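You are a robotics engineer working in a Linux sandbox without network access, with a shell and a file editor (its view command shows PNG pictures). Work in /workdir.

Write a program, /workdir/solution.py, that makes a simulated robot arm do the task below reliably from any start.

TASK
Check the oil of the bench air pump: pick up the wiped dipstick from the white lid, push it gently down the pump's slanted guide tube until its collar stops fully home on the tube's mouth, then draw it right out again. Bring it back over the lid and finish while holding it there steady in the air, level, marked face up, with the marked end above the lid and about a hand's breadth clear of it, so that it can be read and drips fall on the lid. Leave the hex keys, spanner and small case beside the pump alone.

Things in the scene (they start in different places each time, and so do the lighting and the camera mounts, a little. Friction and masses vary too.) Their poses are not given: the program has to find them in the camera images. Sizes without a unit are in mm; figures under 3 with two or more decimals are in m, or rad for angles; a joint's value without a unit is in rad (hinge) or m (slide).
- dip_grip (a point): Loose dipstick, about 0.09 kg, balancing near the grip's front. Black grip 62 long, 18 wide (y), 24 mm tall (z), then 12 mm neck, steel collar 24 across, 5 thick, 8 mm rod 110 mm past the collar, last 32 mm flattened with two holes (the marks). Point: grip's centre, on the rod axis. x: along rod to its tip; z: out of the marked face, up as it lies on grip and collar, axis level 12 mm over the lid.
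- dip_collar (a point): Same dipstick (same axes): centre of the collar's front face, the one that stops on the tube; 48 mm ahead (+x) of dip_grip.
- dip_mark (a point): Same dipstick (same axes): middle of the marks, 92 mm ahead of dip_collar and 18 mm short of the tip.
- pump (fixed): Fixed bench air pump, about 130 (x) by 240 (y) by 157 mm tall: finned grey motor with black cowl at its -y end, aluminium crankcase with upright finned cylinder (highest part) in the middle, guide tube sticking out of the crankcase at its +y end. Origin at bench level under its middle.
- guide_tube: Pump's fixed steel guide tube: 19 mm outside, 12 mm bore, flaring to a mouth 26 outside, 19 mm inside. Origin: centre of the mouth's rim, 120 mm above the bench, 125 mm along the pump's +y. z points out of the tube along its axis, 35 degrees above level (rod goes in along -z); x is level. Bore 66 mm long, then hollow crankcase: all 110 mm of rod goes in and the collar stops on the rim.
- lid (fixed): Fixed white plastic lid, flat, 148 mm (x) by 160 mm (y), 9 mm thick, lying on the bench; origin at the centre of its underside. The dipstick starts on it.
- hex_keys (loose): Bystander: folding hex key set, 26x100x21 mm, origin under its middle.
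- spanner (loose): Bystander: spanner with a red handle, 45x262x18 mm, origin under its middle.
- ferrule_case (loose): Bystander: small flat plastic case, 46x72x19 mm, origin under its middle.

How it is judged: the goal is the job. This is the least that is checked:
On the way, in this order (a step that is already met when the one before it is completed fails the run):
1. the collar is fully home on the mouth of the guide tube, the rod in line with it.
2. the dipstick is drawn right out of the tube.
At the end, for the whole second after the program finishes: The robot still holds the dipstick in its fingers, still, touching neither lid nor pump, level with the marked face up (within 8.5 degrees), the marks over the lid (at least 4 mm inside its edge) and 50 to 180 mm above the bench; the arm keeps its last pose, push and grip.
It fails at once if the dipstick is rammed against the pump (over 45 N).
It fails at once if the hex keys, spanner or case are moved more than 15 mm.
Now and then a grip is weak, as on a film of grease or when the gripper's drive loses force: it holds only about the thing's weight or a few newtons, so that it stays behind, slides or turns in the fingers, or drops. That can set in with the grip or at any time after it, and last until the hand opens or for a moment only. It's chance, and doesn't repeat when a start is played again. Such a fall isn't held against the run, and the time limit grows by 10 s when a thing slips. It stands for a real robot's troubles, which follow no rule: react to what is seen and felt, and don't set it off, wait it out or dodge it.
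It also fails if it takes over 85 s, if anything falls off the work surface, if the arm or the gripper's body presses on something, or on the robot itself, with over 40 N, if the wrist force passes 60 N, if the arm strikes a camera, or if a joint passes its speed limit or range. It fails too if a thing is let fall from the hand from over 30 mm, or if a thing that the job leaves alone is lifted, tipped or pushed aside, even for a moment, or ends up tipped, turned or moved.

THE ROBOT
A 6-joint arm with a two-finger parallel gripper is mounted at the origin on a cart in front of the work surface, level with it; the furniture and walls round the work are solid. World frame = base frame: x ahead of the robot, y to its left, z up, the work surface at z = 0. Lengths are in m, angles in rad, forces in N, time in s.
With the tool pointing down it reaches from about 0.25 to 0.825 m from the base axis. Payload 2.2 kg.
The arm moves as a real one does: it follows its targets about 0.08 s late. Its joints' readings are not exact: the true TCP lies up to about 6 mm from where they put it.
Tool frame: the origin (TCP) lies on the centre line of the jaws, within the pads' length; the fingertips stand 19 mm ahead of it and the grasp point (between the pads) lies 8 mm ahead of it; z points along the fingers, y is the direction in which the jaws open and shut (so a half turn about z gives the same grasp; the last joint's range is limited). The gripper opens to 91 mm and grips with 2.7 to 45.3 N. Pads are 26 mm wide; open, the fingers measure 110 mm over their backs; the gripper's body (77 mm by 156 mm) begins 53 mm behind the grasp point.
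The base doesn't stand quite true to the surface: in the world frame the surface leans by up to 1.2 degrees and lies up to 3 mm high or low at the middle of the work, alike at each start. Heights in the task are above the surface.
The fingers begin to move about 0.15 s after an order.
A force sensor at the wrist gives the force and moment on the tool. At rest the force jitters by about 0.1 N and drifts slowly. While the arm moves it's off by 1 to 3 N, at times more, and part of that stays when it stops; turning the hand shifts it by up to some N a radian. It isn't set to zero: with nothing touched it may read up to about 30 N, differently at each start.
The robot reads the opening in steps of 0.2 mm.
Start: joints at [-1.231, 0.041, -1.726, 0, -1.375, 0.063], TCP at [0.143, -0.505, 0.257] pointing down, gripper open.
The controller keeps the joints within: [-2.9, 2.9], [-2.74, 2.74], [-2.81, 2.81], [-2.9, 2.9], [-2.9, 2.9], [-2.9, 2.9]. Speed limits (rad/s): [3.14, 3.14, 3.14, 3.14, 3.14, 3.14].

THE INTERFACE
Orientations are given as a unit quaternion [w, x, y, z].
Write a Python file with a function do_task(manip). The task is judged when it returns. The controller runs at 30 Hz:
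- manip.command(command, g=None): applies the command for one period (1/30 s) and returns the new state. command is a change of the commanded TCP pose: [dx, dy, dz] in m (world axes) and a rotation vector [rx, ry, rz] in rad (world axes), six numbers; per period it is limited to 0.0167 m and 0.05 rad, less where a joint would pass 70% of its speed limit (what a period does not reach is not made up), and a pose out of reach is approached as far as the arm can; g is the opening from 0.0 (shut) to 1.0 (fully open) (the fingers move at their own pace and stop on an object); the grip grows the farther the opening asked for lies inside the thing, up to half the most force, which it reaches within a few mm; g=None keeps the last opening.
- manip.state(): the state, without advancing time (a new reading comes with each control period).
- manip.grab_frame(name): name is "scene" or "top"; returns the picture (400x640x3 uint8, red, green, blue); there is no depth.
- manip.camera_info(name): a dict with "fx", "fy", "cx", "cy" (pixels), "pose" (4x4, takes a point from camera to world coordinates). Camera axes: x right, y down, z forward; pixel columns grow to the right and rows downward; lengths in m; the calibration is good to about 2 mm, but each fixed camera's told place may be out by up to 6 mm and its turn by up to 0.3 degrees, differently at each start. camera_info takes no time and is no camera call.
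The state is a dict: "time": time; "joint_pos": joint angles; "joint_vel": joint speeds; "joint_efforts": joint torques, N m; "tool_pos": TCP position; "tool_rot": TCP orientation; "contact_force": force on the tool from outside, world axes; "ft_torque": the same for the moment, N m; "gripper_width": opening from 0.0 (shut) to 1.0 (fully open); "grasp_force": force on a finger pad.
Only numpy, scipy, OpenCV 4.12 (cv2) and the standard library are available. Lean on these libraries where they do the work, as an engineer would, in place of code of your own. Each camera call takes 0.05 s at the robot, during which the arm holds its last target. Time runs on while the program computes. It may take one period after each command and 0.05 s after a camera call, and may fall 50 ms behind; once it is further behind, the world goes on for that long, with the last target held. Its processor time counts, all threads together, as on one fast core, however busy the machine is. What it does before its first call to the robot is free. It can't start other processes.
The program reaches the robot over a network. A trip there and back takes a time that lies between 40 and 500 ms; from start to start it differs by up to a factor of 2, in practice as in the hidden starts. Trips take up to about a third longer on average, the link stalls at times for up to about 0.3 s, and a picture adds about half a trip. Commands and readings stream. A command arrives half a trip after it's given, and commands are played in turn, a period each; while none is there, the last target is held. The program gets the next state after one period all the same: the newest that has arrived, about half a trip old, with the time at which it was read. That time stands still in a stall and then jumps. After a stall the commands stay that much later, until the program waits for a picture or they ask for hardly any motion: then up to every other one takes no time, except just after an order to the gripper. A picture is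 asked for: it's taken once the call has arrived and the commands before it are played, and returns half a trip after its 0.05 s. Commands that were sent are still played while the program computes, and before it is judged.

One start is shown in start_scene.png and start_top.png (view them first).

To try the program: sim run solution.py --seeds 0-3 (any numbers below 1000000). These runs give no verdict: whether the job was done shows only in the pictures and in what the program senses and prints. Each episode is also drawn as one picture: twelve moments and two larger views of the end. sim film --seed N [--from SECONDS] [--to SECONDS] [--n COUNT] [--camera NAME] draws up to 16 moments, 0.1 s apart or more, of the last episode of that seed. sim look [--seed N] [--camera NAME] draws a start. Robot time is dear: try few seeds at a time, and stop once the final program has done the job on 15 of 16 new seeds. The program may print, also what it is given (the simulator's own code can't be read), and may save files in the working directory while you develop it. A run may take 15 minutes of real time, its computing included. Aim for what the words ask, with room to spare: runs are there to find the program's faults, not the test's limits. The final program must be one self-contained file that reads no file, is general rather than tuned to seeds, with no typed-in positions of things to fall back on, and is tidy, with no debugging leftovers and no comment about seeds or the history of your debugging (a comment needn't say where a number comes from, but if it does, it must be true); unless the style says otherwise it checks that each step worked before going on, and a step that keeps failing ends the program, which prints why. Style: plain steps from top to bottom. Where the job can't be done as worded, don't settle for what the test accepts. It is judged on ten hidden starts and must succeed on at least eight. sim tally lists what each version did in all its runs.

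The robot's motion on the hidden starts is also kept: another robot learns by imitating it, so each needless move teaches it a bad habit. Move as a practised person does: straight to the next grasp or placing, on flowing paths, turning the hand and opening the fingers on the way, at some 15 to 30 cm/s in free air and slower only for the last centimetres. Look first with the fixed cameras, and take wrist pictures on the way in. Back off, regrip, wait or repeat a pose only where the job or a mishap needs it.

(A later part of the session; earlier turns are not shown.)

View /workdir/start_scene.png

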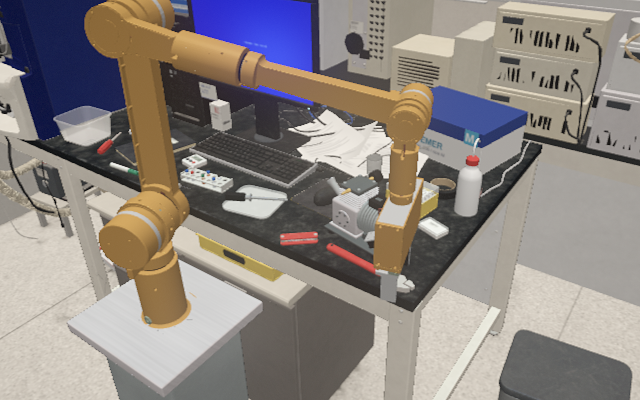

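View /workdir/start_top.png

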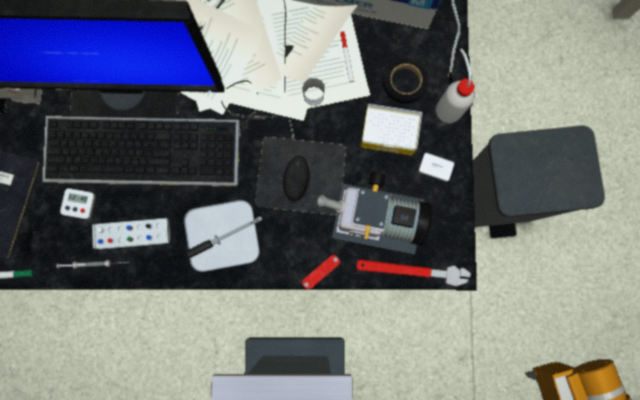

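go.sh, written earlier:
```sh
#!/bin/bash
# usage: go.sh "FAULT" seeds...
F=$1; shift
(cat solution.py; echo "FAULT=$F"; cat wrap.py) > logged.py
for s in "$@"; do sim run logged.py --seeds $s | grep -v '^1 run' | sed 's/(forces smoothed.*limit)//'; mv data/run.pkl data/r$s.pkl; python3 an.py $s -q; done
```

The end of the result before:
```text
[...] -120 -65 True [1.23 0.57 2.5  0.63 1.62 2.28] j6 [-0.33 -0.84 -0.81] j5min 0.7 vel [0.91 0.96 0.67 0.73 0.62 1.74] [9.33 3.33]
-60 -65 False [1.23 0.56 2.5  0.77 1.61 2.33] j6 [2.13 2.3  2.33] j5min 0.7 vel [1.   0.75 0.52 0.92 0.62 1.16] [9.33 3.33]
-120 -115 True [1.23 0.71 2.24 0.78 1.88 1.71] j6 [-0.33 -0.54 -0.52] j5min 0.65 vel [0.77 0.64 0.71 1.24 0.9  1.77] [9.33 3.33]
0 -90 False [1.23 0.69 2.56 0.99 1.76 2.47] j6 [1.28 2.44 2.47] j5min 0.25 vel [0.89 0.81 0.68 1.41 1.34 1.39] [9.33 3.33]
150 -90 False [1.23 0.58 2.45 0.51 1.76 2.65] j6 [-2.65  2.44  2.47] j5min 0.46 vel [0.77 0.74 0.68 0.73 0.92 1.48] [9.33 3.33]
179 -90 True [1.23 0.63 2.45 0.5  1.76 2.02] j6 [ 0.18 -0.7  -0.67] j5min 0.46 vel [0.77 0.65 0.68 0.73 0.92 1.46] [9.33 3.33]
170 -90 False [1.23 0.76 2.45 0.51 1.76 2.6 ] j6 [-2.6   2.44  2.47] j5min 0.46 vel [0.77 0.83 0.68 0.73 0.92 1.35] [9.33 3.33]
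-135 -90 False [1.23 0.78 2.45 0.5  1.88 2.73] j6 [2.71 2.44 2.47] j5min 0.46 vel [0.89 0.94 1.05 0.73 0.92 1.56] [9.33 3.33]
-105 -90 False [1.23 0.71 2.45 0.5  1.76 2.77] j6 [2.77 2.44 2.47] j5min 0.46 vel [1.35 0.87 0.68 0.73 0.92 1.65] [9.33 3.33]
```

```bash
cd /workdir; sed -n '/^# -* moving/,$p' solution.py; sim tally
python3 - <<'E'
src=open('ik.py').read().split('for x,y,h')[0]
exec(src)
for th in (-115,-90,-65):
    m=F();a=S.Arm(m);tube=S.frame([.49-(th+90)*.0024,-.1,.12],np.radians(th),S.TUBE_SLANT);lid=np.array([.45,.15,.009])
    for n,f in [('pick',lambda:S.pick_up(a,S.frame([.45,.21,.021],np.radians(-112)),tube)),('carry',lambda:S.carry_to_mouth(a,tube)),('in',lambda:a.glide(a.carrying(tube@S.ahead(-.048)))),('turn',lambda:S.turn_face_up(a,tube)),('hold',lambda:S.hold_over_lid(a,0,lid,tube)),('lay',lambda:S.lay_down(a,lid,tube))]:
        k=len(m.Q);f();Q=np.array(m.Q[k:]);print(th,n,Q.min(0),Q.max(0))
E
```

```text
# ---------------------------------------------------------------- moving

class Arm:
    """The commanded pose of the hand, and what it holds."""

    def __init__(self, manip):
        self.manip = manip
        self.target = self.home = self.pose
        self.hold = None            # the stick's pose in the hand's frame
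        self.hold_at_tube = None    # the same, as last seen in front of the tube

    @property
    def pose(self):
        state = self.manip.state()
        pose = frame(state["tool_pos"])
        pose[:3, :3] = Rotation.from_quat(state["tool_rot"], scalar_first=True).as_matrix()
        return pose

    @property
    def force(self):
        return np.array(self.manip.state()["contact_force"])

    @property
    def width(self):
        return self.manip.state()["gripper_width"] * FULL_OPENING

    def is_firm(self):
        return self.manip.state()["grasp_force"] > FIRM_GRIP

    def is_sideways(self):
        """Whether the pads span the grip's height, as when it has fallen on its side."""
        return self.width > (GRIP_WIDTH + GRIP_HEIGHT) / 2

    def is_still(self):
        return (np.abs(self.manip.state()["joint_vel"]).max() < 0.03
                and norm((self.pose - self.target)[:3, 3]) < 0.003)

    def carrying(self, stick):
        """The hand's pose that puts the held stick at a pose."""
        return stick @ inv(self.hold)

    def step(self, pose, opening=None):
        """Command a pose for one period, and notice if the stick has left the fingers."""
        turn = Rotation.from_matrix(pose[:3, :3] @ self.target[:3, :3].T).as_rotvec()
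        self.manip.command(np.r_[pose[:3, 3] - self.target[:3, 3], turn],
                           None if opening is None else opening / FULL_OPENING)
        self.target = pose
        if self.hold is not None and self.width < 0.005:
            self.hold = None
            raise Mishap("the dipstick slipped out of the fingers")

    def wait(self, done, limit, opening=None):
        """Stand still until a condition is met; False if the time limit comes first."""
        for _ in range(round(limit / PERIOD)):
            self.step(self.target, opening)
            if done():
                return True
        return False

    def glide(self, goal, via=(), lead=None, speed=0.22, opening=None):
        """Move smoothly along a Bezier curve with the control points via, turning on the way.

        With a lead, the move begins with a straight run to that point without turning.
        """
        start = self.target[:3, 3]
        controls = np.array([start if lead is None else lead, *via, goal[:3, 3]])
        points = np.vstack([start, BPoly(controls[:, None], [0, 1])(np.linspace(0, 1, 200))])
        arc = np.r_[0, np.cumsum(norm(np.diff(points, axis=0), axis=1) + 1e-9)]
        first, last = (Rotation.from_matrix((pose @ POINT_DOWN)[:3, :3]).as_euler("ZYX")
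                       for pose in (self.target, goal))
        share = np.clip((arc - arc[1]) / (arc[-1] - arc[1]), 0, 1)
        path = np.c_[points, first + np.outer(share ** 2 * (3 - 2 * share), last - first)]

        speeds = np.minimum(speed, 0.05 + 5 * (arc[-1] - arc[1:]))
        speeds[0] = LEAD_SPEED
        times = np.maximum(np.diff(arc) / speeds, norm(np.diff(path[:, 3:], axis=0), axis=1) / TURN_RATE)
        times = np.r_[0, np.cumsum(times)]
        easing = np.hanning(17)[1:-1]
        ticks = np.arange(2 - len(easing), times[-1] / PERIOD + len(easing)) * PERIOD
        for t in np.convolve(np.clip(ticks, 0, times[-1]), easing / easing.sum(), "valid"):
            here = [np.interp(t, times, column) for column in path.T]
            self.step(frame(here[:3], *here[3:]) @ POINT_DOWN, opening)


def grasp_pose(stick, lean=TUBE_SLANT):
    """The hand near the stick's balance point, leaning back so as to be upright at the tube."""
    pads = frame([0.015, 0, 0.006 + 0.01 * np.sin(abs(lean))], pitch=-lean)
    return stick @ pads @ frame(0.008 * UP) @ POINT_DOWN


def lean_of(hold):
    """How far the hand leans back from square to the stick it holds."""
    return np.arctan2(hold[2, 0], -hold[2, 2])


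def is_flipped(hold):
    """Whether the hand holds the stick with a half turn about the fingers."""
    return hold[1, 1] > 0


def in_tube(stick, tube):
    tip, collar = place(inv(tube) @ stick, on_axis([TIP, COLLAR]))
    return tip[0] > 0 and norm(tip[1:]) < 0.02 and norm(collar[1:]) < 0.04


def fouls_pump(hand, tube):
    """Whether the hand's body or the wrist would come close to the pump."""
    pump = frame([*tube[:2, 3], 0], heading(tube[:, 0]))
    body = box([-0.04, 0, 0.04], np.linspace(-0.08, 0.08, 5), np.linspace(-0.25, -0.045, 8))
    points = place(inv(pump) @ hand, body)
    return np.all((points > [-0.015, -0.08, 0]) & (points < [0.26, 0.08, 0.17]), axis=1).any()


# ---------------------------------------------------------------- steps

def look(arm, cameras):
    """Take both pictures as soon as the arm has come to rest."""
    arm.wait(arm.is_still, 1.0)
    for camera in cameras:
        camera.shoot()
        camera.hand = arm.pose
        camera.hidden |= camera.mask(camera.hand, [HAND_BODY], 2) > 0


def check_hold(arm, cameras):
    """Measure how the stick lies in the hand, and make sure that it has not slipped."""
    look(arm, cameras)
    hand = arm.pose
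    expected = hand @ arm.hold
    top, scene = (camera.following(hand) for camera in cameras)
    stick, share = find_stick_in_hand([top, scene], expected)
    if share < MIN_SHARE:
        # A stick that hangs under the hand shows only in the scene picture.
        stick, share = find_stick_in_hand([scene], expected)
        if share >= MIN_SHARE:
            arm.hold = inv(hand) @ stick
        raise Mishap("the rod is not where it should be")
    arm.hold = inv(hand) @ stick
    change = inv(expected) @ stick
    if abs(droop(change)) > np.radians(6) or abs(change[0, 3]) > 0.018:
        raise Mishap("the dipstick has shifted in the fingers")


def let_go(arm):
    arm.hold = None
    if not arm.wait(lambda: arm.width > GRIP_HEIGHT + 0.008, 3.0, opening=OPENING):
        raise Failure("the fingers do not open")


def close_on(arm, stick, hand):
    """Come down over the grip in one sweep, unless already astride it, and shut the fingers."""
    distance = norm((hand - arm.target)[:3, 3])
    rise = min(0.18, 0.7 * distance) * UP
    via = [hand[:3, 3] + rise, hand[:3, 3] + 0.4 * rise] if distance > 0.05 else []
    arm.glide(hand, via=via, speed=0.28, opening=OPENING)
    for _ in range(2):
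        shut = arm.wait(lambda: arm.width < GRIP_HEIGHT + 0.002, 2.0, opening=0)
        firm = arm.wait(arm.is_firm, 0.6)
        if not shut or arm.width < GRIP_WIDTH - 0.002:
            raise Mishap("the fingers missed the grip")
        if firm:
            arm.hold = inv(hand) @ stick
            return
        print("Mishap: the fingers closed weakly")
        let_go(arm)
    raise Mishap("the grip stays weak")


def pick_up(arm, stick, tube):
    """Grasp a lying stick, with whatever lean of the hand the pump leaves room for."""
    leans = [lean for lean in (TUBE_SLANT, 0.0, FORWARD_LEAN)
             if not fouls_pump(grasp_pose(stick, lean), tube)]
    if not leans:
        raise Failure("the dipstick lies too close to the pump to be grasped")
    hand = grasp_pose(stick, leans[0])
    if abs(heading(hand[:, 0]) - heading(hand[:, 3])) > WRIST_RANGE:
        hand = hand @ HALF_TURN
    close_on(arm, stick, hand)
    if norm(place(stick, on_axis(np.linspace(0, TIP, 8)))[:, :2] - tube[:2, 3], axis=1).min() < 0.045:
        lifted = hand[:3, 3] + 0.035 * UP
        away = -0.09 * tube[:3, 0] * [1, 1, 0]
        arm.glide(frame(away + 0.17 * UP) @ hand, lead=lifted, via=[lifted + away])
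    if leans[0] != TUBE_SLANT:
        raise Mishap("there was no room for the proper grasp")


def pick_up_in_tube(arm, stick, tube):
    """Grasp a stick that was left in the tube, and line it up with the bore again."""
    close_on(arm, stick, stick @ inv(arm.hold_at_tube))
    along = min((inv(tube) @ stick)[0, 3], -COLLAR - 0.004)
    arm.glide(arm.carrying(tube @ ahead(along)), speed=0.04)
    arm.wait(arm.is_still, 1.0)


def carry_to_mouth(arm, tube):
    """Lift the stick and bring its tip in front of the mouth, arriving along the tube's axis."""
    hand = arm.carrying(tube @ ahead(-TIP - STANDOFF))
    here, rise = arm.target[:3, 3], (hand - arm.target)[2, 3] * UP
    arm.glide(hand, lead=here + 0.15 * rise, via=[here + 0.65 * rise, hand[:3, 3] - 0.04 * tube[:3, 0]])


def push_in(arm, tube):
    """Slide the rod down the tube, giving way sideways, until the collar is felt to stop.

    Returns the depth of the tip at the stop, or None if it was blocked or never stopped.
    """
    def tip_of(hand):
        return inv(tube) @ hand @ arm.hold @ ahead(TIP)

    start = tip_of(arm.target)
    depth, offset = start[0, 3], start[1:3, 3]
    tilt = Rotation.from_matrix(start[:3, :3]).as_euler("ZYX")
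    zero, force = arm.force, np.zeros(3)
    bore = np.zeros(2)      # where the bore is felt to be
    trim = np.zeros(2)      # makes up for the joints' friction
    speed = drag = 0.0
    while depth < ROD_LENGTH + 0.025:
        tip = tip_of(arm.pose)[:3, 3]
        force += 0.4 * ((arm.force - zero) @ tube[:3, :3] - force)
        if tip[0] < ROD_LENGTH - 0.004:
            drag += 0.1 * (-force[0] - drag)
            if norm(force) > JAM_FORCE:
                return None
        elif -force[0] - drag > SEAT_FORCE:
            return tip[0]

        if tip[0] > 0:
            bore += 0.0006 * PERIOD * (force[1:] - np.clip(force[1:], -1, 1))
        if tip[0] > -0.008:
            trim += 1.0 * PERIOD * (bore - tip[1:])
        wanted = 0.03 if depth < 0.010 else np.clip(4 * (ROD_LENGTH - 0.001 - depth), 0.005, 0.08)
        speed = min(wanted, speed + 0.2 * PERIOD)
        depth += speed * PERIOD
        fade = 0.5 + 0.5 * np.cos(np.pi * min(1, (depth - start[0, 3]) / 0.012))
        goal = tube @ frame([depth, *(fade * offset + bore + trim)], *(fade * tilt)) @ ahead(-TIP)
        arm.step(arm.carrying(goal))
    return None


def dip(arm, cameras, tube):
    """Push the stick home. Aim again if it is blocked; grip afresh if the grip gives way."""
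    for _ in range(TRIES):
        if not in_tube(arm.target @ arm.hold, tube):
            check_hold(arm, cameras)
            arm.hold_at_tube = arm.hold
        depth = push_in(arm, tube)
        if depth is None:
            print("Mishap: the collar did not come home")
            arm.glide(arm.carrying(tube @ ahead(-TIP - STANDOFF)), speed=0.1)
        elif depth < ROD_LENGTH + 0.005 and arm.is_firm():
            return
        else:
            print("Mishap: the grip gave way in the tube")
            let_go(arm)
            pick_up_in_tube(arm, resting_in(tube), tube)
    raise Failure("the rod will not go down the tube")


def turn_face_up(arm, tube):
    """Give a stick held sideways a quarter turn, changing grip while the tube holds it."""
    hand, hold = arm.carrying(tube @ ahead(-COLLAR - 0.003)), arm.hold
    rod = inv(grasp_pose(np.eye(4)) @ (HALF_TURN if is_flipped(hold) else np.eye(4)))

    def rolled(angle):
        return hand @ rod @ frame([0, 0, 0], roll=angle) @ inv(rod)

    def roll(start, end, shift):
        for t in np.linspace(0, np.pi, round(1.6 * abs(end - start) / TURN_RATE / PERIOD)):
            share = (1 - np.cos(t)) / 2
            arm.step(frame(shift(share) * sag) @ rolled(start + share * (end - start)))

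    sag = resting_in(tube)[:3, 3] - (hand @ hold)[:3, 3]
    arm.glide(hand, speed=0.04)
    roll(0, -np.pi / 4, lambda share: 0)
    let_go(arm)
    roll(-np.pi / 4, np.pi / 4, lambda share: share)
    close_on(arm, arm.target @ hold, arm.target)
    roll(np.pi / 4, 0, lambda share: 1 - share)


def hold_over_lid(arm, cameras, lid, tube):
    """Draw the stick out of the tube, or lift it, and hold its marks level above the lid."""
    goal = frame([*lid[:2], READ_HEIGHT], heading(tube[:, 0])) @ ahead(0.015 - MARK)
    stick, here, out = arm.target @ arm.hold, arm.target[:3, 3], -tube[:3, 0]
    if in_tube(stick, tube):
        clear = here + (place(inv(tube) @ stick, [TIP, 0, 0])[0] + 0.012) * out
        arm.glide(arm.carrying(goal), lead=clear, via=[clear + 0.05 * out])
    else:
        arm.glide(arm.carrying(goal), lead=here + 0.03 * UP, via=[here + 0.09 * UP])
    check_hold(arm, cameras)
    if abs(droop(arm.pose @ arm.hold)) > np.radians(3.5):
        arm.glide(arm.carrying(goal))
        check_hold(arm, cameras)
    if abs(droop(arm.pose @ arm.hold)) > np.radians(5) or arm.is_sideways():
        raise Mishap("the marked face is not level")
    if not arm.is_firm():
        raise Mishap("the grip has gone weak")


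def lay_down(arm, lid, tube):
    """Put the stick on the lid; one that hangs is set on its tip and swung down about it."""
    lean = lean_of(arm.hold)
    hang = np.clip(lean - TUBE_SLANT, 0, np.pi / 2)
    reach = norm(place(arm.hold, [TIP, 0, 0]))
    rest = frame(lid + (GRIP_HEIGHT / 2 + 0.005) * UP, heading(tube[:, 0])) @ ahead(0.08 - reach)
    hand = grasp_pose(rest, np.clip(lean, FORWARD_LEAN, TUBE_SLANT))
    if is_flipped(arm.hold):
        hand = hand @ HALF_TURN
    height, forward = (0.025 + reach * np.sin(hang)) * UP, rest[:3, 0]
    above = frame(height + reach * (1 - np.cos(hang)) * 0.8 * forward) @ hand
    arm.glide(above, via=[arm.target[:3, 3] + 0.06 * UP, above[:3, 3] + 0.06 * UP])
    arm.glide(hand, via=[hand[:3, 3] + 0.6 * height], speed=0.08)


def recover(arm, cameras, lid, tube):
    """Free the hand, draw it back and find the stick again."""
    if arm.hold is not None:
        with contextlib.suppress(Mishap):
            lay_down(arm, lid, tube)
    let_go(arm)
    aside = grasp_pose(frame(lid + 0.17 * UP, heading(tube[:, 0])) @ ahead(-MARK))
    for vantage in (aside, arm.home):
        arm.glide(vantage, via=[arm.target[:3, 3] + 0.08 * UP])
        look(arm, cameras)
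        stick = None if arm.hold_at_tube is None else find_stick_in_tube(cameras, tube)
        if stick is None:
            stick = find_loose_stick(cameras, lid)
        if stick is not None:
            return stick
    raise Failure("the dipstick cannot be found again")


def check_oil(manip):
    arm = Arm(manip)
    cameras = top, scene = Camera(manip, "top", blur=1.0), Camera(manip, "scene", blur=0.6)
    lid, outline = find_lid(top)
    tube = find_tube(top, scene)
    stick = find_stick_on_lid(cameras, lid, outline)

    dipped = False
    for attempt in range(TRIES):
        if attempt:
            stick = recover(arm, cameras, lid, tube)
        try:
            if in_tube(stick, tube):
                pick_up_in_tube(arm, stick, tube)
            else:
                pick_up(arm, stick, tube)
                if not dipped:
                    carry_to_mouth(arm, tube)
            if not dipped:
                dip(arm, cameras, tube)
                dipped = True
            hold_over_lid(arm, cameras, lid, tube)
            return
        except Mishap as mishap:
            print("Mishap:", mishap)
    raise Failure(f"{TRIES} grasps in a row went wrong")


def do_task(manip):
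    try:
        check_oil(manip)
        print("Done: the dipstick has been dipped and is held level over the lid.")
    except Failure as failure:
        print("Stopped:", failure)
version 1, cap.py: 8 runs, on seeds 0-7; peak wrist force 0 N, highest fall 0 mm, largest shift of a thing to be left alone 0 mm
version 2, e1.py: 3 runs, on seeds 0-1,3; peak wrist force 10 N, highest fall 0 mm, largest shift of a thing to be left alone 0 mm
version 3, logged.py: 3 runs, on seeds 0-2; peak wrist force 12 N, highest fall 0 mm, largest shift of a thing to be left alone 0 mm
version 4, e2.py: 2 runs, on seeds 1-2; peak wrist force 12 N, highest fall 0 mm, largest shift of a thing to be left alone 0 mm
version 5, e2.py: 1 runs, on seeds 2; peak wrist force 2 N, highest fall 0 mm, largest shift of a thing to be left alone 0 mm
version 6, logged.py: 6 runs, on seeds 1-6; peak wrist force 13 N, highest fall 0 mm, largest shift of a thing to be left alone 0 mm
version 7, logged.py: 1 runs, on seeds 2; peak wrist force 49 N, highest fall 0 mm, largest shift of a thing to be left alone 0 mm
version 8, logged.py: 1 runs, on seeds 4; peak wrist force 20 N, highest fall 101 mm, largest shift of a thing to be left alone 0 mm
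version 9, logged.py: 1 runs, on seeds 5; peak wrist force 9 N, highest fall 0 mm, largest shift of a thing to be left alone 0 mm
version 10, logged.py: 1 runs, on seeds 7; peak wrist force 13 N, highest fall 2 mm, largest shift of a thing to be left alone 0 mm
The program as it stands hasn't run.
-115 pick [-1.23 -0.57 -2.31 -0.37 -1.53  0.06] [ 0.65  0.54 -1.7  -0.   -1.32  2.73]
-115 carry [ 0.08  0.22 -1.7  -0.3  -1.53  2.09] [ 0.65  0.54 -1.53  0.   -1.35  2.73]
-115 in [-0.09  0.21 -1.74  0.   -1.35  1.92] [ 0.08  0.25 -1.54  0.   -1.19  2.09]
-115 turn [-0.12 -0.07 -2.24 -0.78 -1.88  1.43] [ 0.13  0.71 -1.18  0.07 -0.65  3.16]
-115 hold [-0.08  0.21 -1.74 -0.28 -1.67  1.92] [ 0.66  0.6  -1.42  0.   -1.19  2.72]
-115 lay [ 0.62  0.52 -1.61 -0.29 -1.7   2.7 ] [ 0.66  0.6  -1.42 -0.27 -1.49  2.73]
-90 pick [-1.23 -0.57 -2.31 -0.37 -1.53  0.06] [ 0.65  0.54 -1.7  -0.   -1.32  2.73]
-90 carry [ 0.12 -0.04 -1.87 -0.3  -1.51  1.7 ] [ 0.65  0.54 -1.7  -0.   -1.32  2.73]
-90 in [-0.1  -0.03 -1.92 -0.   -1.32  1.48] [ 0.12  0.05 -1.85  0.   -1.17  1.7 ]
-90 turn [-0.1  -0.38 -2.45 -0.3  -1.76  1.12] [-0.    0.51 -1.49  0.01 -0.46  2.25]
-90 hold [-0.09 -0.03 -1.92 -0.42 -1.51  1.48] [ 0.81  0.44 -1.67 -0.   -1.17  2.5 ]
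-90 lay [ 0.74  0.37 -1.81 -0.45 -1.54  2.47] [ 0.81  0.47 -1.67 -0.41 -1.33  2.52]
-65 pick [-1.23 -0.57 -2.31 -0.37 -1.53  0.06] [ 0.65  0.54 -1.7  -0.   -1.32  2.73]
-65 carry [ 0.13 -0.35 -2.12 -0.31 -1.51  1.27] [ 0.65  0.54 -1.7  -0.   -1.31  2.73]
-65 in [-0.11 -0.35 -2.12 -0.   -1.37  1.02] [ 0.13 -0.13 -2.09 -0.   -1.18  1.27]
-65 turn [-0.34 -0.56 -2.5  -0.32 -1.61  0.86] [ 0.11  0.27 -1.82  0.5  -0.7   1.04]
-65 hold [-0.11 -0.35 -2.15 -0.55 -1.37  1.02] [ 0.93  0.21 -1.97 -0.   -1.18  2.3 ]
-65 lay [ 0.82  0.16 -2.06 -0.63 -1.36  2.25] [ 0.93  0.3  -1.96 -0.55 -1.13  2.33]
```

```bash
cd /workdir; cat > ed.py <<'E'
s=open('solution.py').read()
def R(a,b):
    global s
    assert s.count(a)==1,a
    s=s.replace(a,b)
def B(a,b,new):
    global s
    s=s[:s.index(a)]+new+s[s.index(b):]
B('def turn_face_up','def hold_over_lid','''def turn_face_up(arm, tube):
    """Give a stick held sideways a quarter turn, changing grip while the tube holds it."""
    hold = arm.hold
    grasp = grasp_pose(np.eye(4)) @ (HALF_TURN if is_flipped(hold) else np.eye(4))

    def roll(angle):
        rod = arm.target @ inv(grasp)
        for t in np.linspace(0, np.pi, round(1.6 * abs(angle) / TURN_RATE / PERIOD)):
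            arm.step(rod @ frame([0, 0, 0], roll=angle * (1 - np.cos(t)) / 2) @ grasp)

    # Most of the swing is on the side away from the robot, where the wrist has room.
    outward = -np.sign(tube[:2, 1] @ tube[:2, 3])
    arm.glide(frame(-0.004 * tube[:3, 0]) @ arm.target)
    roll(outward * np.pi / 3)
    let_go(arm)
    roll(-outward * np.pi / 2)
    close_on(arm, arm.target @ hold, arm.target)
    roll(outward * np.pi / 6)


''')
R('''            else:
                pick_up(arm, stick, tube)
                if not dipped:
                    carry_to_mouth(arm, tube)
            if not dipped:
                dip(arm, cameras, tube)
                dipped = True
''','''            else:
                pick_up(arm, stick, tube)
            if not dipped or arm.is_sideways():
                if not in_tube(stick, tube):
                    carry_to_mouth(arm, tube)
                dip(arm, cameras, tube)
                dipped = True
            if arm.is_sideways():
                turn_face_up(arm, tube)
''')
open('solution.py','w').write(s)
E
grep -q "outward" solution.py || python3 ed.py; python3 ik.py
python3 - <<'E'
exec(open('ik.py').read().split('for x,y,h')[0])
for gap in (.03,.046,.07):
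  for h,th in ((-90,-90),(-115,-70),(-65,-110)):
    m=F();a=S.Arm(m);tube=S.frame([.49,-.08,.12],np.radians(th),S.TUBE_SLANT)
    st=S.frame([.49,-.08+gap,.021],np.radians(h))@S.ahead(-S.TIP);S.close_on(a,st,S.grasp_pose(st));k=len(m.Q);S.carry_to_mouth(a,tube)
    t=np.array([S.place(S.inv(tube)@fk2(q,p)@a.hold,[S.TIP,0,0]) for q in m.Q[k:]]);w=S.place(tube,t)
    d=np.linalg.norm(np.c_[np.minimum(t[:,0],0),np.maximum(np.linalg.norm(t[:,1:],axis=1)-.013,0)],axis=1)
    print(gap,h,th,'tube clearance',(d.min()*1e3).round(1),'min z',w[:,2].min().round(3),'min y',w[:,1].min().round(3),S.fouls_pump(S.grasp_pose(st),tube))
E
sed -i 's/ lay_down / lay_down turn_face_up /' wrap.py
./go.sh "('carry_to_mouth',1,20,22)" 2;./go.sh "('carry_to_mouth',32,20,10)" 4; ./go.sh "('carry_to_mouth',36,18.4,4)" 5;  ./go.sh "('hold_over_lid',60,19,8)" 7
```

```text
-115 -115 False [1.23 0.87 2.31 0.36 2.1  2.76] j6 [2.76 2.72 2.73] j5min 0.77 vel [1.17 0.81 0.71 0.81 0.9  1.59] [9.33 3.42]
-122 -115 False [1.23 0.87 2.27 0.37 2.1  2.76] j6 [2.76 2.67 2.69] j5min 0.77 vel [1.11 0.8  0.71 0.81 0.9  1.63] [9.33 3.42]
-120 -65 True [1.23 0.57 2.35 0.63 1.72 2.37] j6 [-0.33 -0.84 -0.81] j5min 0.87 vel [0.91 0.96 0.67 0.73 0.62 1.74] [9.33 3.42]
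-60 -65 False [1.23 0.48 2.35 0.77 1.72 2.33] j6 [2.13 2.3  2.33] j5min 0.87 vel [1.   0.75 0.51 0.92 0.62 1.15] [9.33 3.42]
-120 -115 True [1.23 0.87 2.08 0.36 2.1  1.86] j6 [-0.33 -0.54 -0.52] j5min 0.77 vel [0.77 0.65 0.71 0.81 0.9  1.34] [9.33 3.42]
0 -90 False [1.23 0.69 2.56 0.99 1.92 2.47] j6 [1.28 2.44 2.47] j5min 0.25 vel [0.89 0.81 0.68 1.41 1.34 1.39] [9.33 3.42]
150 -90 False [1.23 0.65 2.27 0.51 1.92 2.65] j6 [-2.65  2.44  2.47] j5min 0.72 vel [0.77 0.74 0.68 0.73 0.9  1.48] [9.33 3.42]
179 -90 True [1.23 0.65 2.27 0.5  1.92 2.16] j6 [ 0.18 -0.7  -0.67] j5min 0.72 vel [0.77 0.65 0.68 0.73 0.9  1.46] [9.33 3.42]
170 -90 False [1.23 0.76 2.38 0.51 1.92 2.6 ] j6 [-2.6   2.44  2.47] j5min 0.72 vel [0.77 0.83 0.68 0.73 0.9  1.35] [9.33 3.42]
-135 -90 False [1.23 0.78 2.27 0.5  1.92 2.73] j6 [2.71 2.44 2.47] j5min 0.72 vel [0.89 0.94 1.05 0.73 0.9  1.56] [9.33 3.42]
-105 -90 False [1.23 0.71 2.4  0.5  1.92 2.77] j6 [2.77 2.44 2.47] j5min 0.72 vel [1.35 0.87 0.68 0.73 0.9  1.65] [9.33 3.42]
0.03 -90 -90 tube clearance 22.0 min z 0.021 min y -0.062 False
0.03 -115 -70 tube clearance 17.8 min z 0.021 min y -0.063 False
0.03 -65 -110 tube clearance 17.8 min z 0.021 min y -0.063 False
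0.046 -90 -90 tube clearance 22.0 min z 0.021 min y -0.062 False
0.046 -115 -70 tube clearance 22.0 min z 0.021 min y -0.063 False
0.046 -65 -110 tube clearance 22.0 min z 0.021 min y -0.063 False
0.07 -90 -90 tube clearance 22.0 min z 0.021 min y -0.062 False
0.07 -115 -70 tube clearance 22.0 min z 0.021 min y -0.063 False
0.07 -65 -110 tube clearance 22.0 min z 0.021 min y -0.063 False
seed 2: ran (22.71 s, 0.36 s of it while the program computed)
  peaks : {'wrist_N': 10.91, 'joint_speed': 0.4}
  printed:
    0.5-0.5 find_tube [ 529.8 -101.9  120. ] [-105.6   35.     0. ]
    0.5-0.5 find_stick_on_lid [470. 195.  21.] [-76.6   0.   -0. ]
    0.5-4.9 pick_up 
      FAULT 4.925
    Mishap: the dipstick slipped out of the fingers
    6.2-6.8 let_go 
    8.9-9.1 find_loose_stick [469.7 197.1  21. ] [-75.6   0.    0. ]
    9.1-11.2 pick_up 
    11.2-13.3 carry_to_mouth 
    13.8-13.9 find_stick_in_hand [1.8 0.4 0.9] [-1.1  1.  -0. ] share 0.92 abs [569.1  37.9 223.8] [-106.9   35.9   -0.8]
    13.9-17.8 push_in 
    21.3-21.3 find_stick_in_hand [-2.3  1.9  2.8] [ 0.5 -1.4 -0. ] share 0.88 abs [510.6 260.4 108.8] [-105.1   -1.5    0. ]
    17.8-21.3 hold_over_lid 
    Done: the dipstick has been dipped and is held level over the lid.
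seed 2 drawn, picture: /workdir/pics/film_28_2.png
   seat: F [-11.02  -2.79   3.02] depth 110.7 lat [ 0.3  -0.41]; entry [0.25 0.9 ] maxlat push [1.75 2.64] pull [5.26 6.99] 2.5 maxq [2.32 2.59]
seed 4: ran (31.82 s, 0.31 s of it while the program computed)
  peaks : {'wrist_N': 12.36, 'joint_speed': 0.46}
  printed:
    0.4-0.4 find_tube [511.8 -81.  120. ] [-101.1   35.     0. ]
    0.4-0.4 find_stick_on_lid [462.5 177.1  21. ] [-80.7   0.   -0. ]
    0.4-4.8 pick_up 
      FAULT 5.85
    Mishap: the dipstick slipped out of the fingers
    6.6-7.3 let_go 
    9.5-9.7 find_loose_stick [582.2  82.2  12.6] [-133.9   -9.3   -0.1]
    9.7-13.9 pick_up 
    13.9-15.9 carry_to_mouth 
    16.3-16.3 find_stick_in_hand [-2.6 -8.6 -1.7] [-0.9  0.  -0. ] share 0.78 abs [532.6  68.2 224.8] [-102.2   35.1   -0.6]
    16.3-20.1 push_in 
    22.4-22.8 let_go 
    20.1-27.3 turn_face_up 
    30.4-30.5 find_stick_in_hand [-1.3  2.4 -3.2] [-0.1 -3.5  0. ] share 0.90 abs [501.1 238.6 102.9] [-101.3   -3.4   -0. ]
    27.3-30.5 hold_over_lid 
    Done: the dipstick has been dipped and is held level over the lid.
seed 4 drawn, picture: /workdir/pics/film_29_4.png
   seat: F [-6.36 -0.52  0.46] depth 109.9 lat [ 0.24 -0.7 ]; entry [0.19 0.06] maxlat push [1.31 1.19] pull [3.85 3.57] 1.5 maxq [2.32 2.5 ]
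seed 5: ran (45.98 s, 0.62 s of it while the program computed)
  peaks : {'wrist_N': 30.61, 'joint_speed': 0.7}
  printed:
    0.5-0.5 find_tube [526.  -93.2 120. ] [-98.6  35.    0. ]
    0.5-0.5 find_stick_on_lid [477.9 147.1  21. ] [-114.    0.    0.]
    0.5-4.7 pick_up 
      FAULT 5.9083
    Mishap: the dipstick slipped out of the fingers
    6.5-7.1 let_go 
    9.3-9.5 find_loose_stick [682.4  -6.5  15.7] [129.3   0.4   0. ]
    9.5-14.9 pick_up 
    14.9-19.8 carry_to_mouth 
    21.2-21.2 find_stick_in_hand [-4.4 -4.4 -9. ] [ 0.7 -0.9 -0. ] share 0.88 abs [543.1  64.8 220.9] [-102.7   34.1   -2.3]
    21.2-22.7 push_in 
    Mishap: the collar did not come home
    25.0-25.1 find_stick_in_hand [-0.2 -0.3  1.9] [-1.3  1.  -0.1] share 0.89 abs [545.6  54.5 227. ] [-105.3   35.8   -4. ]
    25.1-29.9 push_in 
    33.9-33.9 find_stick_in_hand [-0.8  2.9  1. ] [-2.6 14.8 -0.9] share 0.86 abs [484.1 211.2 108.3] [-105.4   14.9   -0.9]
    Mishap: the dipstick has shifted in the fingers
    33.9-36.5 lay_down 
    36.5-36.9 let_go 
    39.7-39.7 find_stick_in_tube 
    39.7-39.9 find_loose_stick [470.9 162.   21. ] [-103.8    0.     0. ]
    39.9-41.9 pick_up 
    44.6-44.6 find_stick_in_hand [-0.  -2.4  0. ] [-1.1  0.1 -0. ] share 0.81 abs [477.9 210.9 106.9] [-103.9    0.1   -0.1]
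    41.9-44.6 hold_over_lid 
    Done: the dipstick has been dipped and is held level over the lid.
seed 5 drawn, picture: /workdir/pics/film_30_5.png
   seat: F [-28.96   0.86   2.08] depth -0.0 lat [-8.25 -3.9 ]; entry [-8.62 -3.68] maxlat push [7.07 3.22] pull [3.27 1.36] 1.7 maxq [2.26 2.67]
seed 7: ran (41.69 s, 0.33 s of it while the program computed)
  peaks : {'wrist_N': 14.44, 'joint_speed': 0.44}
  printed:
    0.4-0.4 find_tube [521.2 -89.5 120. ] [-100.6   35.     0. ]
    0.4-0.5 find_stick_on_lid [482.2 193.2  21. ] [-89.9   0.   -0. ]
    0.5-5.0 pick_up 
    5.0-7.0 carry_to_mouth 
    7.9-7.9 find_stick_in_hand [-1.4 -6.6  6.8] [-0.7  2.5 -0.1] share 0.84 abs [541.4  53.6 230.4] [-101.4   37.4   -0.6]
    7.9-11.6 push_in 
      FAULT 13.6083
    Mishap: the dipstick slipped out of the fingers
    14.5-15.3 let_go 
    17.1-17.1 find_stick_in_tube 
    17.1-17.3 find_loose_stick [455.  225.7  17.8] [-136.5   -9.5    0.3]
    17.3-21.4 pick_up 
    21.4-23.6 carry_to_mouth 
    24.7-24.7 find_stick_in_hand [-3.9 -4.3  1.1] [-0.1  1.6 -0. ] share 0.71 abs [544.5  58.5 227.3] [-100.8   36.7   -0.1]
    24.7-28.5 push_in 
    30.8-31.2 let_go 
    28.5-35.7 turn_face_up 
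    39.0-39.0 find_stick_in_hand [ 0.5 -0.7 -2.7] [ 0.9 -4.4  0. ] share 0.81 abs [491.8 257.7 103.2] [-99.7  -4.2  -0. ]
    40.3-40.3 find_stick_in_hand [-1.1 -0.2  0.6] [0.1 0.5 0. ] share 0.79 abs [492.7 259.4 106.6] [-100.5    0.6    0. ]
    35.7-40.3 hold_over_lid 
    Done: the dipstick has been dipped and is held level over the lid.
seed 7 drawn, picture: /workdir/pics/film_31_7.png
   seat: F [-12.61  -2.21   3.62] depth 109.3 lat [0.05 0.91]; entry [-0.22 -0.44] maxlat push [4.91 6.6 ] pull [4.74 7.52] 4.1 maxq [2.29 2.56]
```

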